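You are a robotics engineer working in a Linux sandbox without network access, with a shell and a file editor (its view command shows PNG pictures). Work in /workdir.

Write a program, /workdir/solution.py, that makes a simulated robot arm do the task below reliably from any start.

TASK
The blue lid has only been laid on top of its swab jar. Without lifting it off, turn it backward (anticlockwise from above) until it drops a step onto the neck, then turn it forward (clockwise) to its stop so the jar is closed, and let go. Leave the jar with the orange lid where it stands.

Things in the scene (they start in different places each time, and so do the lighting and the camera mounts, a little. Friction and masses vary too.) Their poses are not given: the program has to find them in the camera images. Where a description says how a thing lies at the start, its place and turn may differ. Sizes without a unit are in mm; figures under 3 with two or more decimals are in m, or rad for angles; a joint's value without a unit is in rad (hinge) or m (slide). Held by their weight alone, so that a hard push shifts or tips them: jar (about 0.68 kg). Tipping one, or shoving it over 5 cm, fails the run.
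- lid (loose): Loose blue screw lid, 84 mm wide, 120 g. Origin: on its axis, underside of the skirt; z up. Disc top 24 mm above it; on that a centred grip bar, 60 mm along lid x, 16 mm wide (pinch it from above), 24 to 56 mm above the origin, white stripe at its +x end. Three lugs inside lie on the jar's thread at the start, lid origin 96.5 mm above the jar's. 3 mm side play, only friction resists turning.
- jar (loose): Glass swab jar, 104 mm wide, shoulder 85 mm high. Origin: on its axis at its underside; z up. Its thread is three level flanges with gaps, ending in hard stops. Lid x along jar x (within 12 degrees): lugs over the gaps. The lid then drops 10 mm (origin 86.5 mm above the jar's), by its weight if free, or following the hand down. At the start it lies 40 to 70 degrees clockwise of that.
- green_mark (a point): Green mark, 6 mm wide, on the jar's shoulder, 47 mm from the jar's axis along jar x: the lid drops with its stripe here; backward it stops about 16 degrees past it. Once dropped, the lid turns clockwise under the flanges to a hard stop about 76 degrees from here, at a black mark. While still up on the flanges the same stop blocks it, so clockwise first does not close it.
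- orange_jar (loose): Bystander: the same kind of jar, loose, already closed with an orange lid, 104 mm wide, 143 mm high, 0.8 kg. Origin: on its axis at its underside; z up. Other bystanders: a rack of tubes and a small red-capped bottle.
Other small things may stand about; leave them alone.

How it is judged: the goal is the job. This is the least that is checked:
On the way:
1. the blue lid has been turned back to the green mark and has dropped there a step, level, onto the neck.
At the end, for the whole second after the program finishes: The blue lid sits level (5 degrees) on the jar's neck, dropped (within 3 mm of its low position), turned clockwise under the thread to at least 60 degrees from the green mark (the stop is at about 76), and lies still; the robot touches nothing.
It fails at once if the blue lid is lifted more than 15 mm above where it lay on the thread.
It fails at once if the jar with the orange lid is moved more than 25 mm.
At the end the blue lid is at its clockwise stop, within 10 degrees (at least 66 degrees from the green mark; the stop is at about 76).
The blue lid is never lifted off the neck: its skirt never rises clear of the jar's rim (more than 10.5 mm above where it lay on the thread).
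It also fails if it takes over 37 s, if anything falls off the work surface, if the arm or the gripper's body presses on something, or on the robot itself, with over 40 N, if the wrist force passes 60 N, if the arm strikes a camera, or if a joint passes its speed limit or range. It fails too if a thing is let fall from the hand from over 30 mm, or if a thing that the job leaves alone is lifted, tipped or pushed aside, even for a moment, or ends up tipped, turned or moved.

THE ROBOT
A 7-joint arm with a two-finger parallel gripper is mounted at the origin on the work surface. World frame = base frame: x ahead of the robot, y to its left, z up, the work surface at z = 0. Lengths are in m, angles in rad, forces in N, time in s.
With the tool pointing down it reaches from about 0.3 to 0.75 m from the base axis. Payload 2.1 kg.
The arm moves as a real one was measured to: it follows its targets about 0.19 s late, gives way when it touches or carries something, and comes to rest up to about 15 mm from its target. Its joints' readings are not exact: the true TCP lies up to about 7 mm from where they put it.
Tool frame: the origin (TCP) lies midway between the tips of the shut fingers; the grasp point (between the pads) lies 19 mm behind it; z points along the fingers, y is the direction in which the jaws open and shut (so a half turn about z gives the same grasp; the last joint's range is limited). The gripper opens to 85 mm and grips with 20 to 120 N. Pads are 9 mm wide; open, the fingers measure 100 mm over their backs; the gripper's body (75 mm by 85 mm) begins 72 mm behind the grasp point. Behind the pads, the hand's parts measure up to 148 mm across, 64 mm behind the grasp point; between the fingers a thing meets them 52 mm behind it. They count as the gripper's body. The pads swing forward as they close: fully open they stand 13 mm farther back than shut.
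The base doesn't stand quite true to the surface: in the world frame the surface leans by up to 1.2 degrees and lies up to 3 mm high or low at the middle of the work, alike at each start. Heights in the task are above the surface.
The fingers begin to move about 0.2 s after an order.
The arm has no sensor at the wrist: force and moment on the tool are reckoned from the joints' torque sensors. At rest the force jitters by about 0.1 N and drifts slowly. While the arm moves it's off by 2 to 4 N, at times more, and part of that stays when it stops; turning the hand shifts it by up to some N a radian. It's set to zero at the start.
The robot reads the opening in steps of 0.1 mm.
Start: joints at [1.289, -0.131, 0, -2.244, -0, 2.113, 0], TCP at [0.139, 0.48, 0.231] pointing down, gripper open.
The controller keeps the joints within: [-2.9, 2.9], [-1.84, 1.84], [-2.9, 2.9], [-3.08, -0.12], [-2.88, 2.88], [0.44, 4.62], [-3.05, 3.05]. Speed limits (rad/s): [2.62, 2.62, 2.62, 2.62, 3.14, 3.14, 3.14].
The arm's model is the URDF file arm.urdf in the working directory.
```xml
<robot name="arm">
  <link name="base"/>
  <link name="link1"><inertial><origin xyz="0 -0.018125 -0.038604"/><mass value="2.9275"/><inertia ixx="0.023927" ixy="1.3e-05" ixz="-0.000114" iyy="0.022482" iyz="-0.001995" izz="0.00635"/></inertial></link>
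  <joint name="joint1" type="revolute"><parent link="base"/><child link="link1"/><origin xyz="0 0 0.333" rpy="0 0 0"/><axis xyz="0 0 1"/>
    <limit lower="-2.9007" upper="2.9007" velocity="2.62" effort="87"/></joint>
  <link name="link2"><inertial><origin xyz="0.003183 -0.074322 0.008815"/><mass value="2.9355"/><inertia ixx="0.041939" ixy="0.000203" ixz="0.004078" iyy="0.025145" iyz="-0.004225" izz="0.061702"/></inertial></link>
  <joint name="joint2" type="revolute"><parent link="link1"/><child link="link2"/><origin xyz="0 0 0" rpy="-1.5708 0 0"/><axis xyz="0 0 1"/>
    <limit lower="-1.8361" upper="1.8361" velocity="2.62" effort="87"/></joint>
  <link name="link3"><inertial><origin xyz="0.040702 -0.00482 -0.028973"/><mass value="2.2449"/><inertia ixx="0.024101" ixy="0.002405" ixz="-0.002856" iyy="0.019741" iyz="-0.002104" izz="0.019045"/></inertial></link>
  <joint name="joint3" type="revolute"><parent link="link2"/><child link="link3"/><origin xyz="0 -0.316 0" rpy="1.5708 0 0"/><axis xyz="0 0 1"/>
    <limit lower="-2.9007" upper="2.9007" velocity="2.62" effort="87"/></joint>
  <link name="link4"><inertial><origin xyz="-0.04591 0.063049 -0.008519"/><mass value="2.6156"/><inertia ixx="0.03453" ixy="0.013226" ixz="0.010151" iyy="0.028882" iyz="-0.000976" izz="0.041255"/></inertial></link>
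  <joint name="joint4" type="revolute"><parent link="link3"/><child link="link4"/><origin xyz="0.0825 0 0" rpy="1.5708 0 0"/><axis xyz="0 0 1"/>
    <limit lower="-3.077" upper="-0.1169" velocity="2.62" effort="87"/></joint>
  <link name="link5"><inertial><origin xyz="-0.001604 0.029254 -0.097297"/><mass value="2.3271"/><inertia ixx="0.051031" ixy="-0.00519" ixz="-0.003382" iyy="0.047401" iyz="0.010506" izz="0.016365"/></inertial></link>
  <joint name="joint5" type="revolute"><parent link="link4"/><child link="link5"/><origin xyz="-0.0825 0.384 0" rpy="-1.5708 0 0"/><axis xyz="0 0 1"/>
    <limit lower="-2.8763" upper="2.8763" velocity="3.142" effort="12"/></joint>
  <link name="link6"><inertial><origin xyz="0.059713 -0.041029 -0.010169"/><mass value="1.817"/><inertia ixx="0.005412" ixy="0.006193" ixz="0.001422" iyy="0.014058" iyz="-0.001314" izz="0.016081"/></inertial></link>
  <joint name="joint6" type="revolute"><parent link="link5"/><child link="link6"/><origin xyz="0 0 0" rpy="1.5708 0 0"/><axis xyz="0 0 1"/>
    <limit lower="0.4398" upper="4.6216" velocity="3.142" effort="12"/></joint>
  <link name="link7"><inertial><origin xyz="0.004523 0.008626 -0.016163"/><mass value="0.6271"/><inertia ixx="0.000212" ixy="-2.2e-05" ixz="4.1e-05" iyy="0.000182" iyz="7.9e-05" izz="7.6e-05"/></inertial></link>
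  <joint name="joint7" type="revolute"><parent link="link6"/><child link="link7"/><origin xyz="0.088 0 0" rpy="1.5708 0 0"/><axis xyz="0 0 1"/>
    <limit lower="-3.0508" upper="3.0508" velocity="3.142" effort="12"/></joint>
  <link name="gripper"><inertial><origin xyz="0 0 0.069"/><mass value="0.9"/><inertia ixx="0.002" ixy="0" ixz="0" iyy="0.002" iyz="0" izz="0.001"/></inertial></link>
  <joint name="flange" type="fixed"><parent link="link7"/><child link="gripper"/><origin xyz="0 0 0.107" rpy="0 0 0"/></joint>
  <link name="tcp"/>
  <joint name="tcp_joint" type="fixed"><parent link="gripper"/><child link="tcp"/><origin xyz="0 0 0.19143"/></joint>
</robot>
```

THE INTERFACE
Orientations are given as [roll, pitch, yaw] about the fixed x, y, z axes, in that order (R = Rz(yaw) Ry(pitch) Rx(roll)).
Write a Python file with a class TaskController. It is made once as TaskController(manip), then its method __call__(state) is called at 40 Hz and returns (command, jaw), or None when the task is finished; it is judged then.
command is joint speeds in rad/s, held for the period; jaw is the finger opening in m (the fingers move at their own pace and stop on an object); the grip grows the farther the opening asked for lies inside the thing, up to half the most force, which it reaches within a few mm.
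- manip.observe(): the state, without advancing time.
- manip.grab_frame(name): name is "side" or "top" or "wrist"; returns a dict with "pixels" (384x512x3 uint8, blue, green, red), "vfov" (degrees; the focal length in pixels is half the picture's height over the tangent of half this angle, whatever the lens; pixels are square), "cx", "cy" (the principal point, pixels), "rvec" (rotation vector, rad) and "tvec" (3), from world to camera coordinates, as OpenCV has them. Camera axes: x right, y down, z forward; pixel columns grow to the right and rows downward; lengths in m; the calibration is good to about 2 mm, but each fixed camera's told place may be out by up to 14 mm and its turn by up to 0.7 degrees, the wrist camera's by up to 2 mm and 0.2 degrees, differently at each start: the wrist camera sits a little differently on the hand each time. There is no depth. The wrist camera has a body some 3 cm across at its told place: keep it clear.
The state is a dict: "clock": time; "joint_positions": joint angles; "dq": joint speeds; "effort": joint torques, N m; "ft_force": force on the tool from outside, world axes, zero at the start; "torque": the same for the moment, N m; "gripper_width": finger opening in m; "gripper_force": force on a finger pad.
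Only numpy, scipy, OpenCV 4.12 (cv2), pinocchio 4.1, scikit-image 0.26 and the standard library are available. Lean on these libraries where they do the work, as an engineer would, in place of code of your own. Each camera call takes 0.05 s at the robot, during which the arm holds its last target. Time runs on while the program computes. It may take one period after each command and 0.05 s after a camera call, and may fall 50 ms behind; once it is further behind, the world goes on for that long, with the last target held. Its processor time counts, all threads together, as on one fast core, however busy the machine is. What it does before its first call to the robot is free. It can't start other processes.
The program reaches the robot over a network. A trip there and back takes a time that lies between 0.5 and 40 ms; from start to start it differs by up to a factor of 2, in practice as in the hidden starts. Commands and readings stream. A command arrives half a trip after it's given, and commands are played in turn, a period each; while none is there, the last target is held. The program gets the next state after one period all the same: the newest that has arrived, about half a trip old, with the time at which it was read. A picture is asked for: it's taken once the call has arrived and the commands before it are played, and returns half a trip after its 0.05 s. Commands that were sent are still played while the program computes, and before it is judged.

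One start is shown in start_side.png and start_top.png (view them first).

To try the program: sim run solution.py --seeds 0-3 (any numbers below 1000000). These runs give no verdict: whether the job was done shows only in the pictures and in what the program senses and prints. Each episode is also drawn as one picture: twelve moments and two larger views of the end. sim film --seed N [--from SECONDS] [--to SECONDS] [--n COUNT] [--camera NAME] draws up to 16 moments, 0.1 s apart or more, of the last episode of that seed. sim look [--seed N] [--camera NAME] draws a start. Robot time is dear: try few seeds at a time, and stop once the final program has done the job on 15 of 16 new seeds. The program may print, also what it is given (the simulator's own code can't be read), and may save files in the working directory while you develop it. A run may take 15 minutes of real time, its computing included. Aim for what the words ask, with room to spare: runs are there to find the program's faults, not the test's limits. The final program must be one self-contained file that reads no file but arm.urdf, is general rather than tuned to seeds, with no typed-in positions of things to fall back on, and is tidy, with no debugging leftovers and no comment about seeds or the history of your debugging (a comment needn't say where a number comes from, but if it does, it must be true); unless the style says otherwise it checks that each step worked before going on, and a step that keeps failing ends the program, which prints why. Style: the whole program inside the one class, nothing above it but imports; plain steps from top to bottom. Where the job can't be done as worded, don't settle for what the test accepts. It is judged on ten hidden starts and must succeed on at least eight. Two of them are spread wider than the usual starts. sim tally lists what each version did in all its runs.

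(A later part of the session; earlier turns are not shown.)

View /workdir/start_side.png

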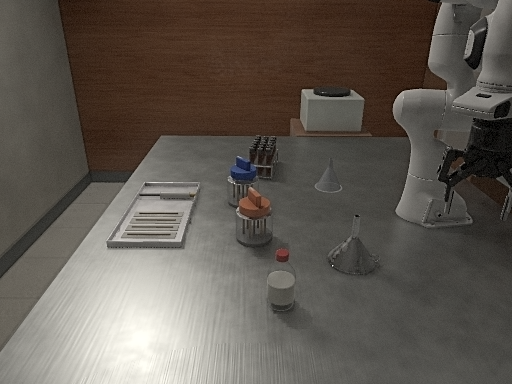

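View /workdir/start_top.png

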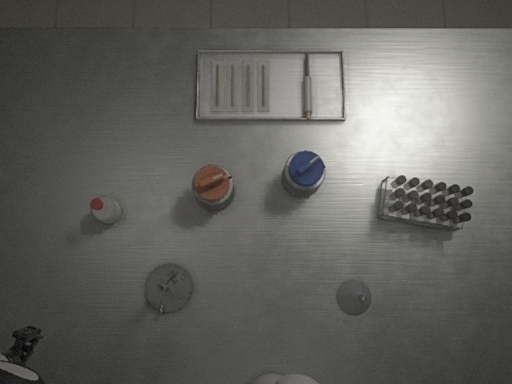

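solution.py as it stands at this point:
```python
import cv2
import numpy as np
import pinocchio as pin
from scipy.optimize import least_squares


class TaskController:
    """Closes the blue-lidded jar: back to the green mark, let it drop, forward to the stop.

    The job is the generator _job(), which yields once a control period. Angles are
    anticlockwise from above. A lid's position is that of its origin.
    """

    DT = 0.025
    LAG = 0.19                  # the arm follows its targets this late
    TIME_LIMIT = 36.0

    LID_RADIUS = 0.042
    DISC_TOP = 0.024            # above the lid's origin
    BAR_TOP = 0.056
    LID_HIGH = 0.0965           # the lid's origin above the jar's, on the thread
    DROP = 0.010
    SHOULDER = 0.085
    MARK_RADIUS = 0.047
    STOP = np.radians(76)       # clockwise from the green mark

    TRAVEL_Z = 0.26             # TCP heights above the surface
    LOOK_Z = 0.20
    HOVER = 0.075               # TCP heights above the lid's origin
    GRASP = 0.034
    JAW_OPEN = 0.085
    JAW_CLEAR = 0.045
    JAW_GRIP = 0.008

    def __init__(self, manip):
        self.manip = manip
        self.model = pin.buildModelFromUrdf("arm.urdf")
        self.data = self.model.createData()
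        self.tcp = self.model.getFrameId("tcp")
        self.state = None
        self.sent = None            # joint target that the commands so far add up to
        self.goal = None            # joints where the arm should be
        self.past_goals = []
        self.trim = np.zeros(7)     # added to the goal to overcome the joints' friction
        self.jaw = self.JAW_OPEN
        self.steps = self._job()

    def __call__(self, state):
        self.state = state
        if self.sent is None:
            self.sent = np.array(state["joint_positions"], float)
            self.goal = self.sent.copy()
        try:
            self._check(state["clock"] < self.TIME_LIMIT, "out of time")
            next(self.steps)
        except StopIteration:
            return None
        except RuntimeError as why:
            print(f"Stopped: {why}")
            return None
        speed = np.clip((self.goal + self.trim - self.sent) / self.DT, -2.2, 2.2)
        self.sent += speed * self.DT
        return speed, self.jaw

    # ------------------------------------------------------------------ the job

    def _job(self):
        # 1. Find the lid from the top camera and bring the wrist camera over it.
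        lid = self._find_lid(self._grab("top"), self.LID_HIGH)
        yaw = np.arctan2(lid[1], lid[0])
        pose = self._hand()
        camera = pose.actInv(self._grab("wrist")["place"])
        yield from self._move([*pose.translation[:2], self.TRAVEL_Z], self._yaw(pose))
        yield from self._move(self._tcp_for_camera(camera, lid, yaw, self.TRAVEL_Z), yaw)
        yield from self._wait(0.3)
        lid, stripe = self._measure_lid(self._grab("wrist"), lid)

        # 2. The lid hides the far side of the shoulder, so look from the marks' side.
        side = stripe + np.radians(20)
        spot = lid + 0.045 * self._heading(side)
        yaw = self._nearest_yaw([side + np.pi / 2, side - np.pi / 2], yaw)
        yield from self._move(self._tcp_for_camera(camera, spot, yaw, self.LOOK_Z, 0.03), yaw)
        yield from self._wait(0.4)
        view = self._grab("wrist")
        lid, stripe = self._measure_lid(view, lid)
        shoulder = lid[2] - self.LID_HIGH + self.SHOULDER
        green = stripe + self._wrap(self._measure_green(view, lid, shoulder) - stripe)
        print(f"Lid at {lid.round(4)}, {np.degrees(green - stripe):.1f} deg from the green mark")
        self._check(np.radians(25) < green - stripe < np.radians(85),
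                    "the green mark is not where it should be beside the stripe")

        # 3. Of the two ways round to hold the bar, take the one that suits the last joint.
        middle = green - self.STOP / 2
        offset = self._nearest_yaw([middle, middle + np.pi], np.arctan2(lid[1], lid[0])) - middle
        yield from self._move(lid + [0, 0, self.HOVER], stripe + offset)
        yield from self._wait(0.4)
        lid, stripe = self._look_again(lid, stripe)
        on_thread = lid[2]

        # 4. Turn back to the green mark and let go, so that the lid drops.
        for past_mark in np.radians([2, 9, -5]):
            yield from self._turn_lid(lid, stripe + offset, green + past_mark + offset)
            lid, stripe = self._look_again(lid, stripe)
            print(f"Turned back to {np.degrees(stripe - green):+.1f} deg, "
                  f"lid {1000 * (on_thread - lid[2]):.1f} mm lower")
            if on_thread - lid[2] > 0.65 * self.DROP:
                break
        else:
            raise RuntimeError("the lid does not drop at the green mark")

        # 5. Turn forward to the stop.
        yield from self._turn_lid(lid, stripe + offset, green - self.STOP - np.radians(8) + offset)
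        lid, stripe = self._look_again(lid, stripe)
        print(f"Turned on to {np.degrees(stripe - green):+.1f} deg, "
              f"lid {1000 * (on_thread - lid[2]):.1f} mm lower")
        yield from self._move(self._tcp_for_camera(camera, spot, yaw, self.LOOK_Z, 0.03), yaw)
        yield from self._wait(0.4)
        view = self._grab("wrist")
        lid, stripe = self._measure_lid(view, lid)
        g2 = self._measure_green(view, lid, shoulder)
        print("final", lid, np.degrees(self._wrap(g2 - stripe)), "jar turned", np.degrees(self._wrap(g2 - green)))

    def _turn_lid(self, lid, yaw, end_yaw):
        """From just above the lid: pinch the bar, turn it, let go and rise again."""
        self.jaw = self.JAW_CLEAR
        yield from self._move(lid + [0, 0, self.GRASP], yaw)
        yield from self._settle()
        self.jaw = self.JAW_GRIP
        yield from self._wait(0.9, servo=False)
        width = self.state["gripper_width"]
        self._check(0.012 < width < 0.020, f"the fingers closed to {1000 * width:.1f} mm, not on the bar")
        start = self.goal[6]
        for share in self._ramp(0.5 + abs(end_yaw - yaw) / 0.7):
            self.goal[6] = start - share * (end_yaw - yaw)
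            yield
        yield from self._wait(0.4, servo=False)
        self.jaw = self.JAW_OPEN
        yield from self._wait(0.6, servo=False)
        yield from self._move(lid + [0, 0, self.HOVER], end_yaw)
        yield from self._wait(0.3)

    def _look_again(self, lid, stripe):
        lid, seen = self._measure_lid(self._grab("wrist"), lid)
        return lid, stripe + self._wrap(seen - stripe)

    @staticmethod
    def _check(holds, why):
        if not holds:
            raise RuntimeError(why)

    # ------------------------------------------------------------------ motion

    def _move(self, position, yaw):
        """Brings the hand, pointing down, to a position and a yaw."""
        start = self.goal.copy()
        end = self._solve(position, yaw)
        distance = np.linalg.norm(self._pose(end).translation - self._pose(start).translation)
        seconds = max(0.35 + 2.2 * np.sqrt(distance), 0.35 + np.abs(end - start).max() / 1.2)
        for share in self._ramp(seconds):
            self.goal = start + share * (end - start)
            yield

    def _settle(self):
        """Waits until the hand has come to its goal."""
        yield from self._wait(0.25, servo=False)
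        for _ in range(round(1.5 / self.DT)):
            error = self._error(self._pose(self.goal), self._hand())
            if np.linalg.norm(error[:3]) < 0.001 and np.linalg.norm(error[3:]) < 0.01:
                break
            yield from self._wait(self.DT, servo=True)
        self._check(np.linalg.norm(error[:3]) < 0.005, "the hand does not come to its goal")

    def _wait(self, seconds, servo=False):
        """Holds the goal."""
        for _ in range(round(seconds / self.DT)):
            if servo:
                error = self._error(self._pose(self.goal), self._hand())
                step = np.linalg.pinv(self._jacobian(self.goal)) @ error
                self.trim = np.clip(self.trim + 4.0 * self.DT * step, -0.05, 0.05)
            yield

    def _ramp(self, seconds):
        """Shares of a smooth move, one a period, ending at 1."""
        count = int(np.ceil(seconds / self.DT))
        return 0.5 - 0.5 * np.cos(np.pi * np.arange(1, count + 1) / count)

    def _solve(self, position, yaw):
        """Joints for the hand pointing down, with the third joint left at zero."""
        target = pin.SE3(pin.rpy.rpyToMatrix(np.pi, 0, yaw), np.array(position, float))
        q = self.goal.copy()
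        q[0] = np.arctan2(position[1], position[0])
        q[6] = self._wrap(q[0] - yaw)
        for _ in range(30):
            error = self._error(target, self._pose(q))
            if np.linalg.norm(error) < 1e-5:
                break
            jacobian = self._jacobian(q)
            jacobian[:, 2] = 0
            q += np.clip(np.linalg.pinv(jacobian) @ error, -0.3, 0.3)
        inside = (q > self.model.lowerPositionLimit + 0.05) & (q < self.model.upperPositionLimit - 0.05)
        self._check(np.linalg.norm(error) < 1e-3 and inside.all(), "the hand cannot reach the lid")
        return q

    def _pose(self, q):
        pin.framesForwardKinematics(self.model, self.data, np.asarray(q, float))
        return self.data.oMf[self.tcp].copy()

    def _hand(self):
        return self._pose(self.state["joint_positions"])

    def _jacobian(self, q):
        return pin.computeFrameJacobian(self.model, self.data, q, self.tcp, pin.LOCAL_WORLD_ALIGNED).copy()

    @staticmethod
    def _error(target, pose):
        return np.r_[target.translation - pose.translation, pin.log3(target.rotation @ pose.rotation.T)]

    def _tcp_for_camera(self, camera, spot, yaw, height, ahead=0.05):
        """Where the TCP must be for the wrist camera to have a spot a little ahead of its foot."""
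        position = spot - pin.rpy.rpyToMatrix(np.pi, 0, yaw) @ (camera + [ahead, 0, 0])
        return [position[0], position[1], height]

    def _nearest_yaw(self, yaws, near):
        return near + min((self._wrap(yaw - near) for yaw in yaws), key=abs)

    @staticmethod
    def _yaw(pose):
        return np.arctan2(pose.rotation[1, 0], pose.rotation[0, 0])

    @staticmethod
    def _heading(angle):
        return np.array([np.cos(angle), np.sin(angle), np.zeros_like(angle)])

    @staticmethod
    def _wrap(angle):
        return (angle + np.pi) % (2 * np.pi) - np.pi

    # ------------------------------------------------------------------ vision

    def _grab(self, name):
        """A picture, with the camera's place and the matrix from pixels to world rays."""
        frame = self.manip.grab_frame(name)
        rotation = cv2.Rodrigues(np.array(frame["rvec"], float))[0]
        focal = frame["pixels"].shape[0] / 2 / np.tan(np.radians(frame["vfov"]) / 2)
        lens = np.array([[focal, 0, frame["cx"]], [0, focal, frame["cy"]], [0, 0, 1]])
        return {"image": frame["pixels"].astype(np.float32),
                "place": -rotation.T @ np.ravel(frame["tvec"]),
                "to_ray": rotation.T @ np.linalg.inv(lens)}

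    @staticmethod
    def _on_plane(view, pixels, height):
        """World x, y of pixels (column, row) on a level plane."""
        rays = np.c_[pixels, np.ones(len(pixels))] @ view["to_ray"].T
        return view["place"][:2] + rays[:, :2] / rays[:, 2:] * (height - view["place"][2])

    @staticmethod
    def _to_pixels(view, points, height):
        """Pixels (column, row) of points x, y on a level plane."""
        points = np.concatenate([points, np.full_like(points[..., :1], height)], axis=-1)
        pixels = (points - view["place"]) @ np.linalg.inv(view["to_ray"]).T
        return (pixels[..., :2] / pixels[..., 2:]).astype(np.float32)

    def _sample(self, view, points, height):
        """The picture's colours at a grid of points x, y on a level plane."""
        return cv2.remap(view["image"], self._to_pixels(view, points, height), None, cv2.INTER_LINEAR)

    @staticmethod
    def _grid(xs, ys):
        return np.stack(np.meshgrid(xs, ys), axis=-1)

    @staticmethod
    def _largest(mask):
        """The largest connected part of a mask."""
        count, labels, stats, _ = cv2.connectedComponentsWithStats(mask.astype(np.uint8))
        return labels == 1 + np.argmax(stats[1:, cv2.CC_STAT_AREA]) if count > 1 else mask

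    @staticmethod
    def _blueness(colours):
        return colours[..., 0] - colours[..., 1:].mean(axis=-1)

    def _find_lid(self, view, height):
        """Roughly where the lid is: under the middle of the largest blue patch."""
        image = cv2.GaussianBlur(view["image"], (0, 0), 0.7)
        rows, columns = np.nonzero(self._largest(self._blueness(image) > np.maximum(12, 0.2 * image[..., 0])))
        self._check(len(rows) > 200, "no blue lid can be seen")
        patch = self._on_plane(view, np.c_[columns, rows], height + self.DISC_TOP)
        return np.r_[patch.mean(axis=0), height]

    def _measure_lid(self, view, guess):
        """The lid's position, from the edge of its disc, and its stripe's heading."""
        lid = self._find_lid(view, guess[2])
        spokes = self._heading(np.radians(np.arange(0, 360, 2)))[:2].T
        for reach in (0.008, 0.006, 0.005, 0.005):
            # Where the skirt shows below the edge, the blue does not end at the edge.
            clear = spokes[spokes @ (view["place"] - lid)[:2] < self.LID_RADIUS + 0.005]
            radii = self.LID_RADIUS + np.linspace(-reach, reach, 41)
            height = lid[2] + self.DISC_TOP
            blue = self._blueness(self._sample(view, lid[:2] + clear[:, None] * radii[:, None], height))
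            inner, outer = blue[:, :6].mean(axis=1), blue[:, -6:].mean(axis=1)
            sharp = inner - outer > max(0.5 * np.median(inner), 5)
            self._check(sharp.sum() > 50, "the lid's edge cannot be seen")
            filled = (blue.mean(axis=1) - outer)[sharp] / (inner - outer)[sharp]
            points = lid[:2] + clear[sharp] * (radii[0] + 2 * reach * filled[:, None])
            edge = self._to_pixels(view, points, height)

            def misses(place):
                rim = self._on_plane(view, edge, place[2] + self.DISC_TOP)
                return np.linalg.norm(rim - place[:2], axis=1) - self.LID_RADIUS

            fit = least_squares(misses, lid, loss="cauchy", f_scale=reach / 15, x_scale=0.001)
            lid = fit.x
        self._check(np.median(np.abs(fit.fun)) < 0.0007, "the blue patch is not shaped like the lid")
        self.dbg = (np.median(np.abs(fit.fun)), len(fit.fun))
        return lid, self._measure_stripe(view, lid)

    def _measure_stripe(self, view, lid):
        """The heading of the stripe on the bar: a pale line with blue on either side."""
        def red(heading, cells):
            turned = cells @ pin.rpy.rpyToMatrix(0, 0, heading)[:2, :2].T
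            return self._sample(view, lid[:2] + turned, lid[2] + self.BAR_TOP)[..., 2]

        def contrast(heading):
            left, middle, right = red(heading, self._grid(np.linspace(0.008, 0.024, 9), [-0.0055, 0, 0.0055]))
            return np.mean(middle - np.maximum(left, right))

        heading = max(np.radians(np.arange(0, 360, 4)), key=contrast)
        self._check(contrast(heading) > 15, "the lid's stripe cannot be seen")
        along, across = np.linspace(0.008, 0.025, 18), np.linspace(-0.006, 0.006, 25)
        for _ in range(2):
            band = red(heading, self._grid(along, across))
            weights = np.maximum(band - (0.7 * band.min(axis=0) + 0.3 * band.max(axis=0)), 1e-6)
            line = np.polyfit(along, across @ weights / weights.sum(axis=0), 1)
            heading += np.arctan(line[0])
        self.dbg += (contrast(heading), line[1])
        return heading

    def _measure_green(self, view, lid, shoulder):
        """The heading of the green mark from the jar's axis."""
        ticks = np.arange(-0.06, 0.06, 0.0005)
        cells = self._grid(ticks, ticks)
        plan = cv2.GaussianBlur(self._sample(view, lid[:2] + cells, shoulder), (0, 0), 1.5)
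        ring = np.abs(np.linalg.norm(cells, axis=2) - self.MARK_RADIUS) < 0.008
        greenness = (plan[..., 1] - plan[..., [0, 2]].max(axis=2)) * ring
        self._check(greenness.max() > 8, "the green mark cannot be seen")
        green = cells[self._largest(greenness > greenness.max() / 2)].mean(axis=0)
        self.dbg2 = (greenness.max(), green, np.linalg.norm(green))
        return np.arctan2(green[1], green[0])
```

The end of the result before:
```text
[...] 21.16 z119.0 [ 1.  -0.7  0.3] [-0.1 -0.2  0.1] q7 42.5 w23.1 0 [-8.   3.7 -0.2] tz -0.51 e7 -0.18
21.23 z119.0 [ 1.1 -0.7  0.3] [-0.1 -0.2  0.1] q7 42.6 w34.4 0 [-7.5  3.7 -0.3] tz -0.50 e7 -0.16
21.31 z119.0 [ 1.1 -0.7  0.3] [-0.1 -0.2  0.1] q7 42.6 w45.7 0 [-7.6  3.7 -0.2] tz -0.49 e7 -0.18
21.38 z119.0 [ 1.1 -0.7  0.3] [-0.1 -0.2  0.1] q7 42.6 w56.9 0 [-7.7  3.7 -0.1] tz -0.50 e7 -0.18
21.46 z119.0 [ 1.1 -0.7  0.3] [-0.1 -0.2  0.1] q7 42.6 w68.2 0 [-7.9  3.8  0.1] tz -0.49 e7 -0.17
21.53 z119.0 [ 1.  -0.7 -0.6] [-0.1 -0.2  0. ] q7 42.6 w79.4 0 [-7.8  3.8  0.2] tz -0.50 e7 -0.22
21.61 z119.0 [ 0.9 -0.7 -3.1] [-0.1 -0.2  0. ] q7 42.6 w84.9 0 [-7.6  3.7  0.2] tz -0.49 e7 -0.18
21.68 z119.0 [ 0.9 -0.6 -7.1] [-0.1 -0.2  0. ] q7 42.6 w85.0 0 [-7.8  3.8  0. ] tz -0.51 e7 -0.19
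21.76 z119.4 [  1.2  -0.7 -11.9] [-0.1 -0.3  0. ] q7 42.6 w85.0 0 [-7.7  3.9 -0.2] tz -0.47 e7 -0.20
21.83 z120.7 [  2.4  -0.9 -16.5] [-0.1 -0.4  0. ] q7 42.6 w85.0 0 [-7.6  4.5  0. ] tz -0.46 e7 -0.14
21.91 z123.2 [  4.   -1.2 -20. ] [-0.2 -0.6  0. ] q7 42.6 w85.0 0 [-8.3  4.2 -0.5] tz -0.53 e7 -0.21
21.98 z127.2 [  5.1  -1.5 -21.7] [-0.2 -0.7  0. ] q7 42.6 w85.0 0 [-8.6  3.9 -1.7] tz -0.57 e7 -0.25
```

```bash
cd /workdir; cat > dev/v5.py <<'E'
exec(open('dev/v.py').read().split('for fn')[0])
sys.path.insert(0,'.')
import solution
c=solution.TaskController(None); rows=[]
for fn in sys.argv[1:]:
    log,views=pickle.load(open(fn,'rb')); row=[]
    for i in (3,-1):
        v=views[i][2]; v['image']=v['image'].astype(np.float32)
        lid,s=c._measure_lid(v,np.array([0,0,.09])); sh=lid[2]-(.0115 if i==3 else .0015)
        t=np.arange(-.06,.06,.00025); cells=c._grid(t,-t)
        p=c._sample(v,lid[:2]+cells,sh); p=np.clip(p*1.5,0,255).astype(np.uint8)
        cv2.circle(p,(240,240),208,(0,255,255),1)
        for a in (s,s+np.radians(76)): cv2.line(p,(240,240),(int(240+240*np.cos(a)),int(240-240*np.sin(a))),(0,0,255),1)
        row.append(p)
    rows.append(np.hstack(row))
cv2.imwrite('dev/a.png',np.vstack(rows))
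E
python dev/v5.py dev/r_5be9ce.pkl dev/r_df056c.pkl
```

View /workdir/dev/a.png

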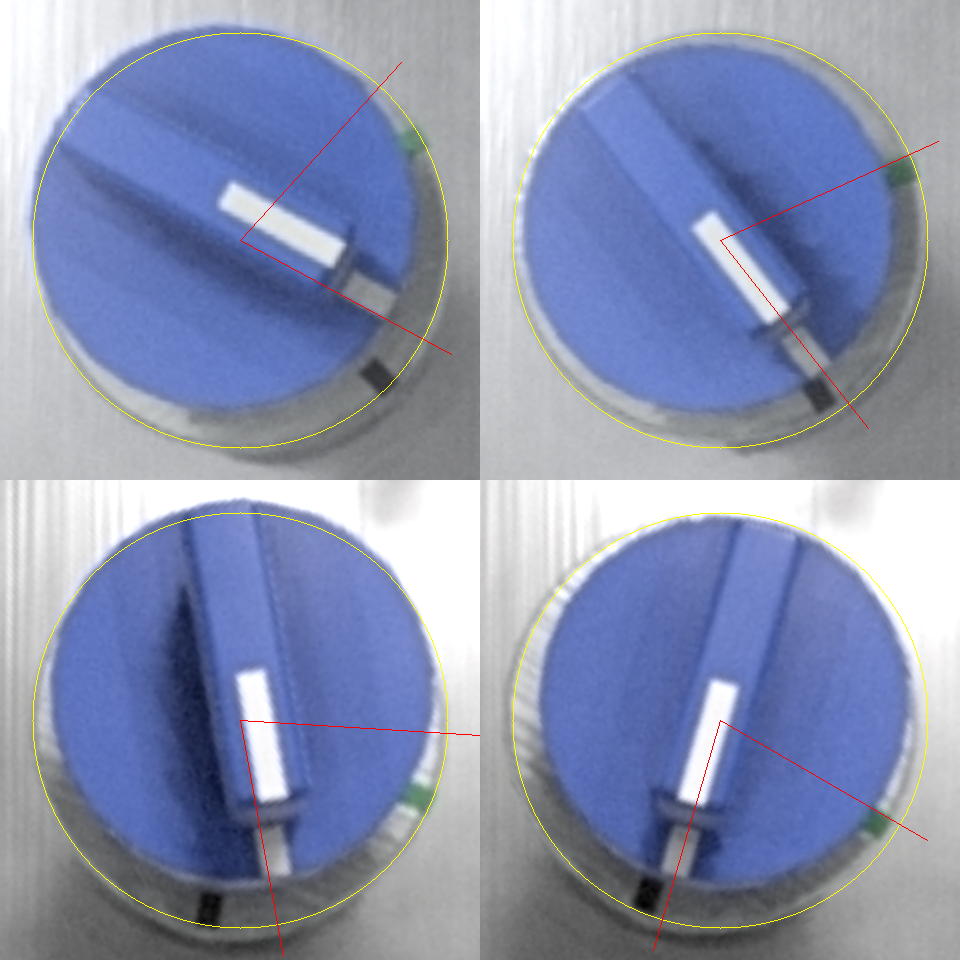

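```bash
cd /workdir; cat > solution.py <<'E'
import cv2
import numpy as np
import pinocchio as pin
from scipy.optimize import least_squares


class TaskController:
    """Closes the blue-lidded jar: back to the green mark, let it drop, forward to the stop.

    The job is the generator _job(), which yields once a control period. Headings are
    anticlockwise from above. The lid's position is that of its origin.
    """

    DT = 0.025
    TIME_LIMIT = 36.5

    LID_RADIUS = 0.042
    DISC_TOP = 0.024                # above the lid's origin
    BAR_TOP = 0.056
    LID_HIGH = 0.0965               # the lid's origin above the jar's, on the thread
    DROP = 0.010
    SHOULDER = 0.085
    MARK_RADIUS = 0.047
    STOP = np.radians(76)           # clockwise from the green mark
    CLOSED = np.radians(70)         # the least that passes as being at the stop
    OVERTURN = np.radians(15)       # the hand turns this far past the stop; the jar yields

    TRAVEL = 0.26                   # TCP height above the surface
    LOOK = 0.095                    # TCP heights above the lid's origin
    HOVER = 0.075
    GRASP = 0.034
    JAW_OPEN = 0.085
    JAW_CLEAR = 0.045
    JAW_GRIP = 0.008

    def __init__(self, manip):
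        self.manip = manip
        self.model = pin.buildModelFromUrdf("arm.urdf")
        self.data = self.model.createData()
        self.tcp = self.model.getFrameId("tcp")
        self.state = None
        self.camera = None          # the wrist camera's place in the tool frame
        self.sent = None            # the joint target that the commands so far add up to
        self.goal = None            # where the joints should be
        self.trim = np.zeros(7)     # added to the goal to overcome the joints' friction
        self.jaw = self.JAW_OPEN
        self.steps = self._job()

    def __call__(self, state):
        self.state = state
        if self.sent is None:
            self.sent = np.array(state["joint_positions"], float)
            self.goal = self.sent.copy()
        try:
            self._check(state["clock"] < self.TIME_LIMIT, "out of time")
            next(self.steps)
        except StopIteration:
            return None
        except RuntimeError as why:
            print(f"Stopped: {why}")
            return None
        speed = np.clip((self.goal + self.trim - self.sent) / self.DT, -2.2, 2.2)
        self.sent += speed * self.DT
        return speed, self.jaw

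    # ------------------------------------------------------------------ the job

    def _job(self):
        # 1. Find the lid from the top camera, then look at it from the wrist.
        lid = self._find_lid(self._grab("top"), self.LID_HIGH)
        hand = self._hand()
        self.camera = hand.actInv(self._grab("wrist")["place"])
        yield from self._move([*hand.translation[:2], self.TRAVEL], pin.rpy.matrixToRpy(hand.rotation)[2])
        yield from self._move([*lid[:2], self.TRAVEL], self._bearing(lid))
        lid, stripe = yield from self._look_at_lid(lid)

        # 2. Find the marks, which lie to either side of the stripe.
        lid, stripe, green = yield from self._look_at_marks(lid, stripe + np.radians(17), 0)
        print(f"The lid lies {np.degrees(self._wrap(green - stripe)):.1f} deg from the green mark")
        self._check(np.radians(25) < self._wrap(green - stripe) < np.radians(85),
                    "the green mark is not where it should be beside the stripe")

        # 3. Turn back to the green mark and let go, so that the lid drops.
        lid, stripe = yield from self._hover(lid, stripe, green)
        on_thread = lid[2]
        for past_mark in np.radians([3, 10, -5]):
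            yield from self._turn_lid(lid, stripe, green + past_mark, green)
            lid, stripe = yield from self._look_at_lid(lid)
            print(f"Turned back to {np.degrees(self._wrap(green - stripe)):.1f} deg, "
                  f"{1000 * (on_thread - lid[2]):.1f} mm lower")
            if on_thread - lid[2] > 0.7 * self.DROP:
                break
        else:
            raise RuntimeError("the lid does not drop at the green mark")

        # 4. Turn forward to the stop, let go, and check against the marks.
        for attempt in range(2):
            if attempt:
                lid, stripe = yield from self._hover(lid, stripe, green)
            yield from self._turn_lid(lid, stripe, green - self.STOP - self.OVERTURN, green)
            lid, stripe, green = yield from self._look_at_marks(lid, green - self.STOP / 2, self.DROP)
            turned = self._wrap(green - stripe)
            print(f"Turned forward to {np.degrees(turned):.1f} deg, {1000 * (on_thread - lid[2]):.1f} mm lower")
            self._check(on_thread - lid[2] > 0.5 * self.DROP, "the lid is back up on the thread")
            if turned > self.CLOSED:
                print("The jar is closed")
                return
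        raise RuntimeError("the lid does not reach its stop")

    def _look_at_lid(self, lid):
        """The lid's position and its stripe's heading, seen once the arm is at rest."""
        yield from self._rest()
        return self._measure_lid(self._grab("wrist"), lid)

    def _look_at_marks(self, lid, side, dropped):
        """As _look_at_lid, with the green mark's heading too.

        The lid hides the far side of the shoulder, so the camera goes to the marks' side.
        """
        yaw = self._easiest_yaw([side + np.radians(115), side - np.radians(115)])
        camera = lid + 0.055 * self._heading(side)
        position = camera - self._down(yaw) @ self.camera
        yield from self._move([*position[:2], lid[2] + self.LOOK], yaw, lid)
        yield from self._rest()
        view = self._grab("wrist")
        lid, stripe = self._measure_lid(view, lid)
        return lid, stripe, self._measure_green(view, lid, lid[2] + dropped - self.LID_HIGH + self.SHOULDER)

    def _hover(self, lid, stripe, green):
        """Lines the hand up just above the bar and measures the lid from there."""
        yield from self._move(lid + [0, 0, self.HOVER], self._grip_yaw(lid, stripe, green))
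        return (yield from self._look_at_lid(lid))

    def _grip_yaw(self, lid, stripe, green):
        """Of the two ways round to hold the bar, the one that keeps the last joint mid-range."""
        return stripe if np.cos(green - self.STOP / 2 - self._bearing(lid)) > 0 else stripe + np.pi

    def _turn_lid(self, lid, stripe, heading, green):
        """From just above the lid: pinch the bar, turn it to a heading, let go and rise again."""
        yaw = self._grip_yaw(lid, stripe, green)
        turn = self._wrap(heading - stripe)
        self.jaw = self.JAW_CLEAR
        yield from self._move(lid + [0, 0, self.GRASP], yaw)
        yield from self._settle()

        self.jaw = self.JAW_GRIP
        yield from self._wait(1.2, lambda: self.state["gripper_force"] > 40)
        width = self.state["gripper_width"]
        self._check(0.010 < width < 0.020, f"the fingers closed to {1000 * width:.1f} mm, not on the bar")

        # The last joint alone turns, so that the hand keeps its place over the jar.
        start, force = self.goal[6], np.array(self.state["ft_force"])
        for share in self._ramp(0.4 + abs(turn) / 0.8):
            self.goal[6] = start - share * turn
            if np.linalg.norm(self.state["ft_force"] - force) > 25:
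                break
            yield
        yield from self._rest()

        self.jaw = self.JAW_OPEN
        yield from self._wait(1.2, lambda: self.state["gripper_width"] > 0.030)
        self._check(self.state["gripper_width"] > 0.030, "the fingers do not open")
        yield from self._move(lid + [0, 0, self.HOVER], yaw + start - self.goal[6])

    @staticmethod
    def _check(holds, why):
        if not holds:
            raise RuntimeError(why)

    # ------------------------------------------------------------------ motion

    def _move(self, position, yaw, lid=None):
        """Brings the hand, pointing down, to a position and a yaw."""
        start, end = self.goal.copy(), self._solve(position, yaw)
        distance = np.linalg.norm(self._pose(end).translation - self._pose(start).translation)
        for share in self._ramp(0.3 + max(2.0 * np.sqrt(distance), np.abs(end - start).max() / 1.3)):
            self.goal = start + share * (end - start)
            yield

    def _settle(self):
        """Trims the target until the hand is at its goal, allowing for trims not yet followed."""
        yield from self._rest()
        to_joints = np.linalg.pinv(self._jacobian(self.goal))
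        pending = np.zeros(6)
        for _ in range(round(1.6 / self.DT)):
            error = self._error(self._pose(self.goal), self._hand())
            if np.linalg.norm(error[:3]) < 0.0012 and np.linalg.norm(error[3:]) < 0.01:
                break
            step = 0.3 * (error - pending)
            pending += step - pending * self.DT / 0.2
            self.trim += to_joints @ step
            yield
        self._check(np.linalg.norm(error[:3]) < 0.005, "the hand does not come to its goal")

    def _rest(self):
        yield from self._wait(0.2)
        yield from self._wait(0.6, lambda: np.abs(self.state["dq"]).max() < 0.02)

    def _wait(self, seconds, done=lambda: False):
        for _ in range(round(seconds / self.DT)):
            if done():
                return
            yield

    def _ramp(self, seconds):
        """Shares of a smooth move, one a period, ending at 1."""
        count = int(np.ceil(seconds / self.DT))
        return 0.5 - 0.5 * np.cos(np.pi * np.arange(1, count + 1) / count)

    def _solve(self, position, yaw):
        """Joints for the hand pointing down, with the third joint left as it is."""
        target = pin.SE3(self._down(yaw), np.array(position, float))
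        q = self.goal.copy()
        q[0] = self._bearing(position)
        q[6] = self._wrap(q[0] - yaw)
        for _ in range(30):
            error = self._error(target, self._pose(q))
            if np.linalg.norm(error) < 1e-5:
                break
            jacobian = self._jacobian(q)
            jacobian[:, 2] = 0
            q += np.clip(np.linalg.pinv(jacobian) @ error, -0.3, 0.3)
        inside = (q > self.model.lowerPositionLimit + 0.05) & (q < self.model.upperPositionLimit - 0.05)
        self._check(np.linalg.norm(error) < 1e-3 and inside.all(), "the hand cannot reach the lid")
        return q

    def _easiest_yaw(self, yaws):
        """The yaw within the last joint's range that takes the least turning."""
        def cost(yaw):
            joint = self._wrap(self.goal[0] - yaw)
            return abs(joint - self.goal[6]) if abs(joint) < 2.5 else np.inf
        return min(yaws, key=cost)

    def _pose(self, q):
        pin.framesForwardKinematics(self.model, self.data, np.asarray(q, float))
        return self.data.oMf[self.tcp].copy()

    def _hand(self):
        return self._pose(self.state["joint_positions"])

    def _jacobian(self, q):
        return pin.computeFrameJacobian(self.model, self.data, q, self.tcp, pin.LOCAL_WORLD_ALIGNED).copy()

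    @staticmethod
    def _error(target, pose):
        return np.r_[target.translation - pose.translation, pin.log3(target.rotation @ pose.rotation.T)]

    @staticmethod
    def _down(yaw):
        return pin.rpy.rpyToMatrix(np.pi, 0, yaw)

    @staticmethod
    def _bearing(vector):
        return np.arctan2(vector[1], vector[0])

    @staticmethod
    def _heading(angle):
        return np.array([np.cos(angle), np.sin(angle), np.zeros_like(angle)])

    @staticmethod
    def _wrap(angle):
        return (angle + np.pi) % (2 * np.pi) - np.pi

    # ------------------------------------------------------------------ vision

    def _find_lid(self, view, height):
        """Roughly where the lid is: under the middle of the largest blue patch."""
        image = cv2.GaussianBlur(view["image"], (0, 0), 0.7)
        rows, columns = np.nonzero(self._largest(self._blueness(image) > np.maximum(12, 0.2 * image[..., 0])))
        self._check(len(rows) > 200, "no blue lid can be seen")
        patch = self._on_plane(view, np.c_[columns, rows], height + self.DISC_TOP)
        return np.r_[patch.mean(axis=0), height]

    def _measure_lid(self, view, guess):
        """The lid's position, from the edge of its disc, and its stripe's heading."""
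        lid = self._find_lid(view, guess[2])
        spokes = self._heading(np.radians(np.arange(0, 360, 2)))[:2].T
        for reach in (0.008, 0.006, 0.005, 0.005):
            # Where the skirt shows below the edge, the blue does not end at the edge.
            clear = spokes[spokes @ (view["place"] - lid)[:2] < self.LID_RADIUS + 0.005]
            radii = self.LID_RADIUS + np.linspace(-reach, reach, 41)
            height = lid[2] + self.DISC_TOP
            blue = self._blueness(self._sample(view, lid[:2] + clear[:, None] * radii[:, None], height))
            inner, outer = blue[:, :6].mean(axis=1), blue[:, -6:].mean(axis=1)
            sharp = inner - outer > max(0.5 * np.median(inner), 5)
            self._check(sharp.sum() > 50, "the lid's edge cannot be seen")
            filled = (blue.mean(axis=1) - outer)[sharp] / (inner - outer)[sharp]
            points = lid[:2] + clear[sharp] * (radii[0] + 2 * reach * filled[:, None])
            edge = self._to_pixels(view, points, height)

            def misses(place):
                rim = self._on_plane(view, edge, place[2] + self.DISC_TOP)
                return np.linalg.norm(rim - place[:2], axis=1) - self.LID_RADIUS

            fit = least_squares(misses, lid, loss="cauchy", f_scale=reach / 15, x_scale=0.001)
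            lid = fit.x
        self._check(np.median(np.abs(fit.fun)) < 0.0007, "the blue patch is not shaped like the lid")
        return lid, self._measure_stripe(view, lid)

    def _measure_stripe(self, view, lid):
        """The heading of the stripe on the bar: a pale line with blue on either side."""
        def red(heading, cells):
            return self._sample(view, lid[:2] + self._turned(cells, heading), lid[2] + self.BAR_TOP)[..., 2]

        def contrast(heading):
            left, middle, right = red(heading, self._grid(np.linspace(0.008, 0.024, 9), [-0.0055, 0, 0.0055]))
            return np.mean(middle - np.maximum(left, right))

        heading = max(np.radians(np.arange(0, 360, 4)), key=contrast)
        self._check(contrast(heading) > 15, "the lid's stripe cannot be seen")
        along, across = np.linspace(0.008, 0.025, 18), np.linspace(-0.006, 0.006, 25)
        for _ in range(2):
            band = red(heading, self._grid(along, across))
            weights = np.maximum(band - (0.7 * band.min(axis=0) + 0.3 * band.max(axis=0)), 1e-6)
            heading += np.arctan(np.polyfit(along, across @ weights / weights.sum(axis=0), 1)[0])
        return heading

    def _measure_green(self, view, lid, shoulder):
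        """The heading of the green mark from the jar's axis.

        The lid has side play, so the line from the black mark to the green one gives it best.
        """
        ticks = np.arange(-0.06, 0.06, 0.0005)
        cells = self._grid(ticks, ticks)
        plan = cv2.GaussianBlur(self._sample(view, lid[:2] + cells, shoulder), (0, 0), 1.5)
        ring = np.abs(np.linalg.norm(cells, axis=2) - self.MARK_RADIUS) < 0.008
        greenness = (plan[..., 1] - plan[..., [0, 2]].max(axis=2)) * ring
        self._check(greenness.max() > 8, "the green mark cannot be seen")
        green = cells[self._largest(greenness > greenness.max() / 2)].mean(axis=0)

        near = np.linalg.norm(cells - self._turned(green, -self.STOP), axis=2) < 0.011
        brightness = plan.max(axis=2)
        level = (brightness[near].min() + np.median(brightness[near])) / 2
        black = cells[self._largest(near & (brightness <= level))].mean(axis=0)
        heading = self._bearing(green - black) - (np.pi - self.STOP) / 2
        self.dbg = np.degrees([self._bearing(green), heading, self._bearing(black)+self.STOP]).round(1), (1e3*np.linalg.norm([green, black, green-black],axis=1)).round(1), greenness.max()
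        agree = abs(self._wrap(heading - self._bearing(green))) < np.radians(6)
        return heading if agree else self._bearing(green)

    def _grab(self, name):
        """A picture, with the camera's place and the matrix from pixels to world rays."""
        frame = self.manip.grab_frame(name)
        rotation = cv2.Rodrigues(np.array(frame["rvec"], float))[0]
        focal = frame["pixels"].shape[0] / 2 / np.tan(np.radians(frame["vfov"]) / 2)
        lens = np.array([[focal, 0, frame["cx"]], [0, focal, frame["cy"]], [0, 0, 1]])
        return {"image": frame["pixels"].astype(np.float32),
                "place": -rotation.T @ np.ravel(frame["tvec"]),
                "to_ray": rotation.T @ np.linalg.inv(lens)}

    def _sample(self, view, points, height):
        """The picture's colours at a grid of points x, y on a level plane."""
        return cv2.remap(view["image"], self._to_pixels(view, points, height), None, cv2.INTER_LINEAR)

    @staticmethod
    def _on_plane(view, pixels, height):
        """Points x, y on a level plane of pixels (column, row)."""
        rays = np.c_[pixels, np.ones(len(pixels))] @ view["to_ray"].T
        return view["place"][:2] + rays[:, :2] / rays[:, 2:] * (height - view["place"][2])

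    @staticmethod
    def _to_pixels(view, points, height):
        """Pixels (column, row) of points x, y on a level plane."""
        points = np.concatenate([points, np.full_like(points[..., :1], height)], axis=-1)
        pixels = (points - view["place"]) @ np.linalg.inv(view["to_ray"]).T
        return (pixels[..., :2] / pixels[..., 2:]).astype(np.float32)

    @staticmethod
    def _grid(xs, ys):
        return np.stack(np.meshgrid(xs, ys), axis=-1)

    @staticmethod
    def _turned(points, angle):
        return points @ pin.rpy.rpyToMatrix(0, 0, angle)[:2, :2].T

    @staticmethod
    def _largest(mask):
        """The largest connected part of a mask."""
        count, labels, stats, _ = cv2.connectedComponentsWithStats(mask.astype(np.uint8))
        return labels == 1 + np.argmax(stats[1:, cv2.CC_STAT_AREA]) if count > 1 else mask

    @staticmethod
    def _blueness(colours):
        return colours[..., 0] - colours[..., 1:].mean(axis=-1)
E
sed -i 's/, yaw, lid)$/, yaw)/; s/def _move(self, position, yaw, lid=None)/def _move(self, position, yaw)/' solution.py
cat >> dev/wrap.py <<'E'
    def _measure_green(s,*a):
        r=super()._measure_green(*a); print('      marks',getattr(s,'dbg',np.degrees(r))); return r
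    def _settle(s):
        t=s.state['clock']; yield from super()._settle(); print('      settle %.2f'%(s.state['clock']-t),(s._error(s._pose(s.goal),s._hand())*1e3).round(1))
E
cat solution.py dev/wrap.py > dbg.py; sim run dbg.py --seeds 1-3
```

```text
seed 1: ran (21.91 s)
  peaks (forces smoothed over 0.04 s; joint_speed as a share of its limit): {'wrist_N': 3.89, 'joint_speed': 0.54}
  printed:
       t=3.0 [ 609.3 -118.4   92.9] 331.8
       t=5.2 [ 609.8 -113.2   95.1] 331.6
          marks (array([30.3, 30.4, 31.3]), array([49.1, 48.6, 59.5]), np.float32(18.736382))
    The lid lies 58.8 deg from the green mark
       t=7.7 [ 608.  -116.6   94.4] 331.5
          settle 0.50 [-0.7 -0.9  0.   0.3 -3.8 -4.8]
       t=12.8 [ 607.8 -119.8   84.7] 31.1
    Turned back to -0.7 deg, 9.7 mm lower
          settle 1.20 [0.6 0.8 0.7 1.3 0.5 0.1]
       t=20.6 [ 604.3 -121.5   83.6] 301.8
          marks (array([15.8, 13. , 14.3]), array([49. , 46.3, 59.7]), np.float32(12.177254))
    Turned forward to 71.3 deg, 10.8 mm lower
    The jar is closed
    dev/r_c51379.pkl
seed 2: ran (22.61 s)
  peaks (forces smoothed over 0.04 s; joint_speed as a share of its limit): {'wrist_N': 5.13, 'joint_speed': 0.57}
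  printed:
       t=2.5 [455.  233.8  88.8] 280.8
       t=4.0 [453.2 235.2  89.2] 280.0
          marks (array([-23.3, -23.6, -23.3]), array([48.2, 47.8, 59.2]), np.float32(25.8237))
    The lid lies 56.4 deg from the green mark
       t=6.5 [452.4 232.9  90.5] 280.3
          settle 0.80 [-0.8  0.7  0.6  1.3 -2.3 -2.5]
       t=11.8 [455.3 236.2  80.6] 338.2
    Turned back to -1.8 deg, 9.9 mm lower
          settle 1.38 [ 0.5 -0.9 -0.5 -2.1  4.  -1. ]
       t=21.3 [459.1 237.9  79.4] 246.3
          marks (array([-39.3, -40.7, -41.7]), array([47.6, 47.2, 59.9]), np.float32(21.022087))
    Turned forward to 73.0 deg, 11.1 mm lower
    The jar is closed
    dev/r_10164a.pkl
seed 3: ran (21.49 s)
  peaks (forces smoothed over 0.04 s; joint_speed as a share of its limit): {'wrist_N': 4.46, 'joint_speed': 0.54}
  printed:
       t=3.0 [ 564.2 -149.    93.9] 311.3
       t=5.0 [ 565.4 -147.3   96.2] 311.0
          marks (array([7.7, 7.2, 8.3]), array([48.7, 47.7, 59. ]), np.float32(28.742218))
    The lid lies 56.2 deg from the green mark
       t=7.5 [ 564.  -146.9   96.3] 311.7
          settle 0.70 [-1.1  0.   0.2  0.4 -1.2  4.1]
       t=12.7 [ 568.4 -145.3   84.5] 8.7
    Turned back to -1.5 deg, 11.8 mm lower
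          settle 0.85 [ 0.7  0.9 -0.1  1.5  2.8 -0.5]
       t=20.1 [ 566.8 -144.8   84.9] 278.8
          marks (array([ -9.6, -10.6, -13. ]), array([46.3, 47.2, 59.7]), np.float32(34.36682))
    Turned forward to 70.5 deg, 11.4 mm lower
    The jar is closed
    dev/r_fbca45.pkl
seed 1 drawn, picture: /workdir/pics/film_7_1.png
seed 2 drawn, picture: /workdir/pics/film_7_2.png
seed 3 drawn, picture: /workdir/pics/film_7_3.png
3 run
```

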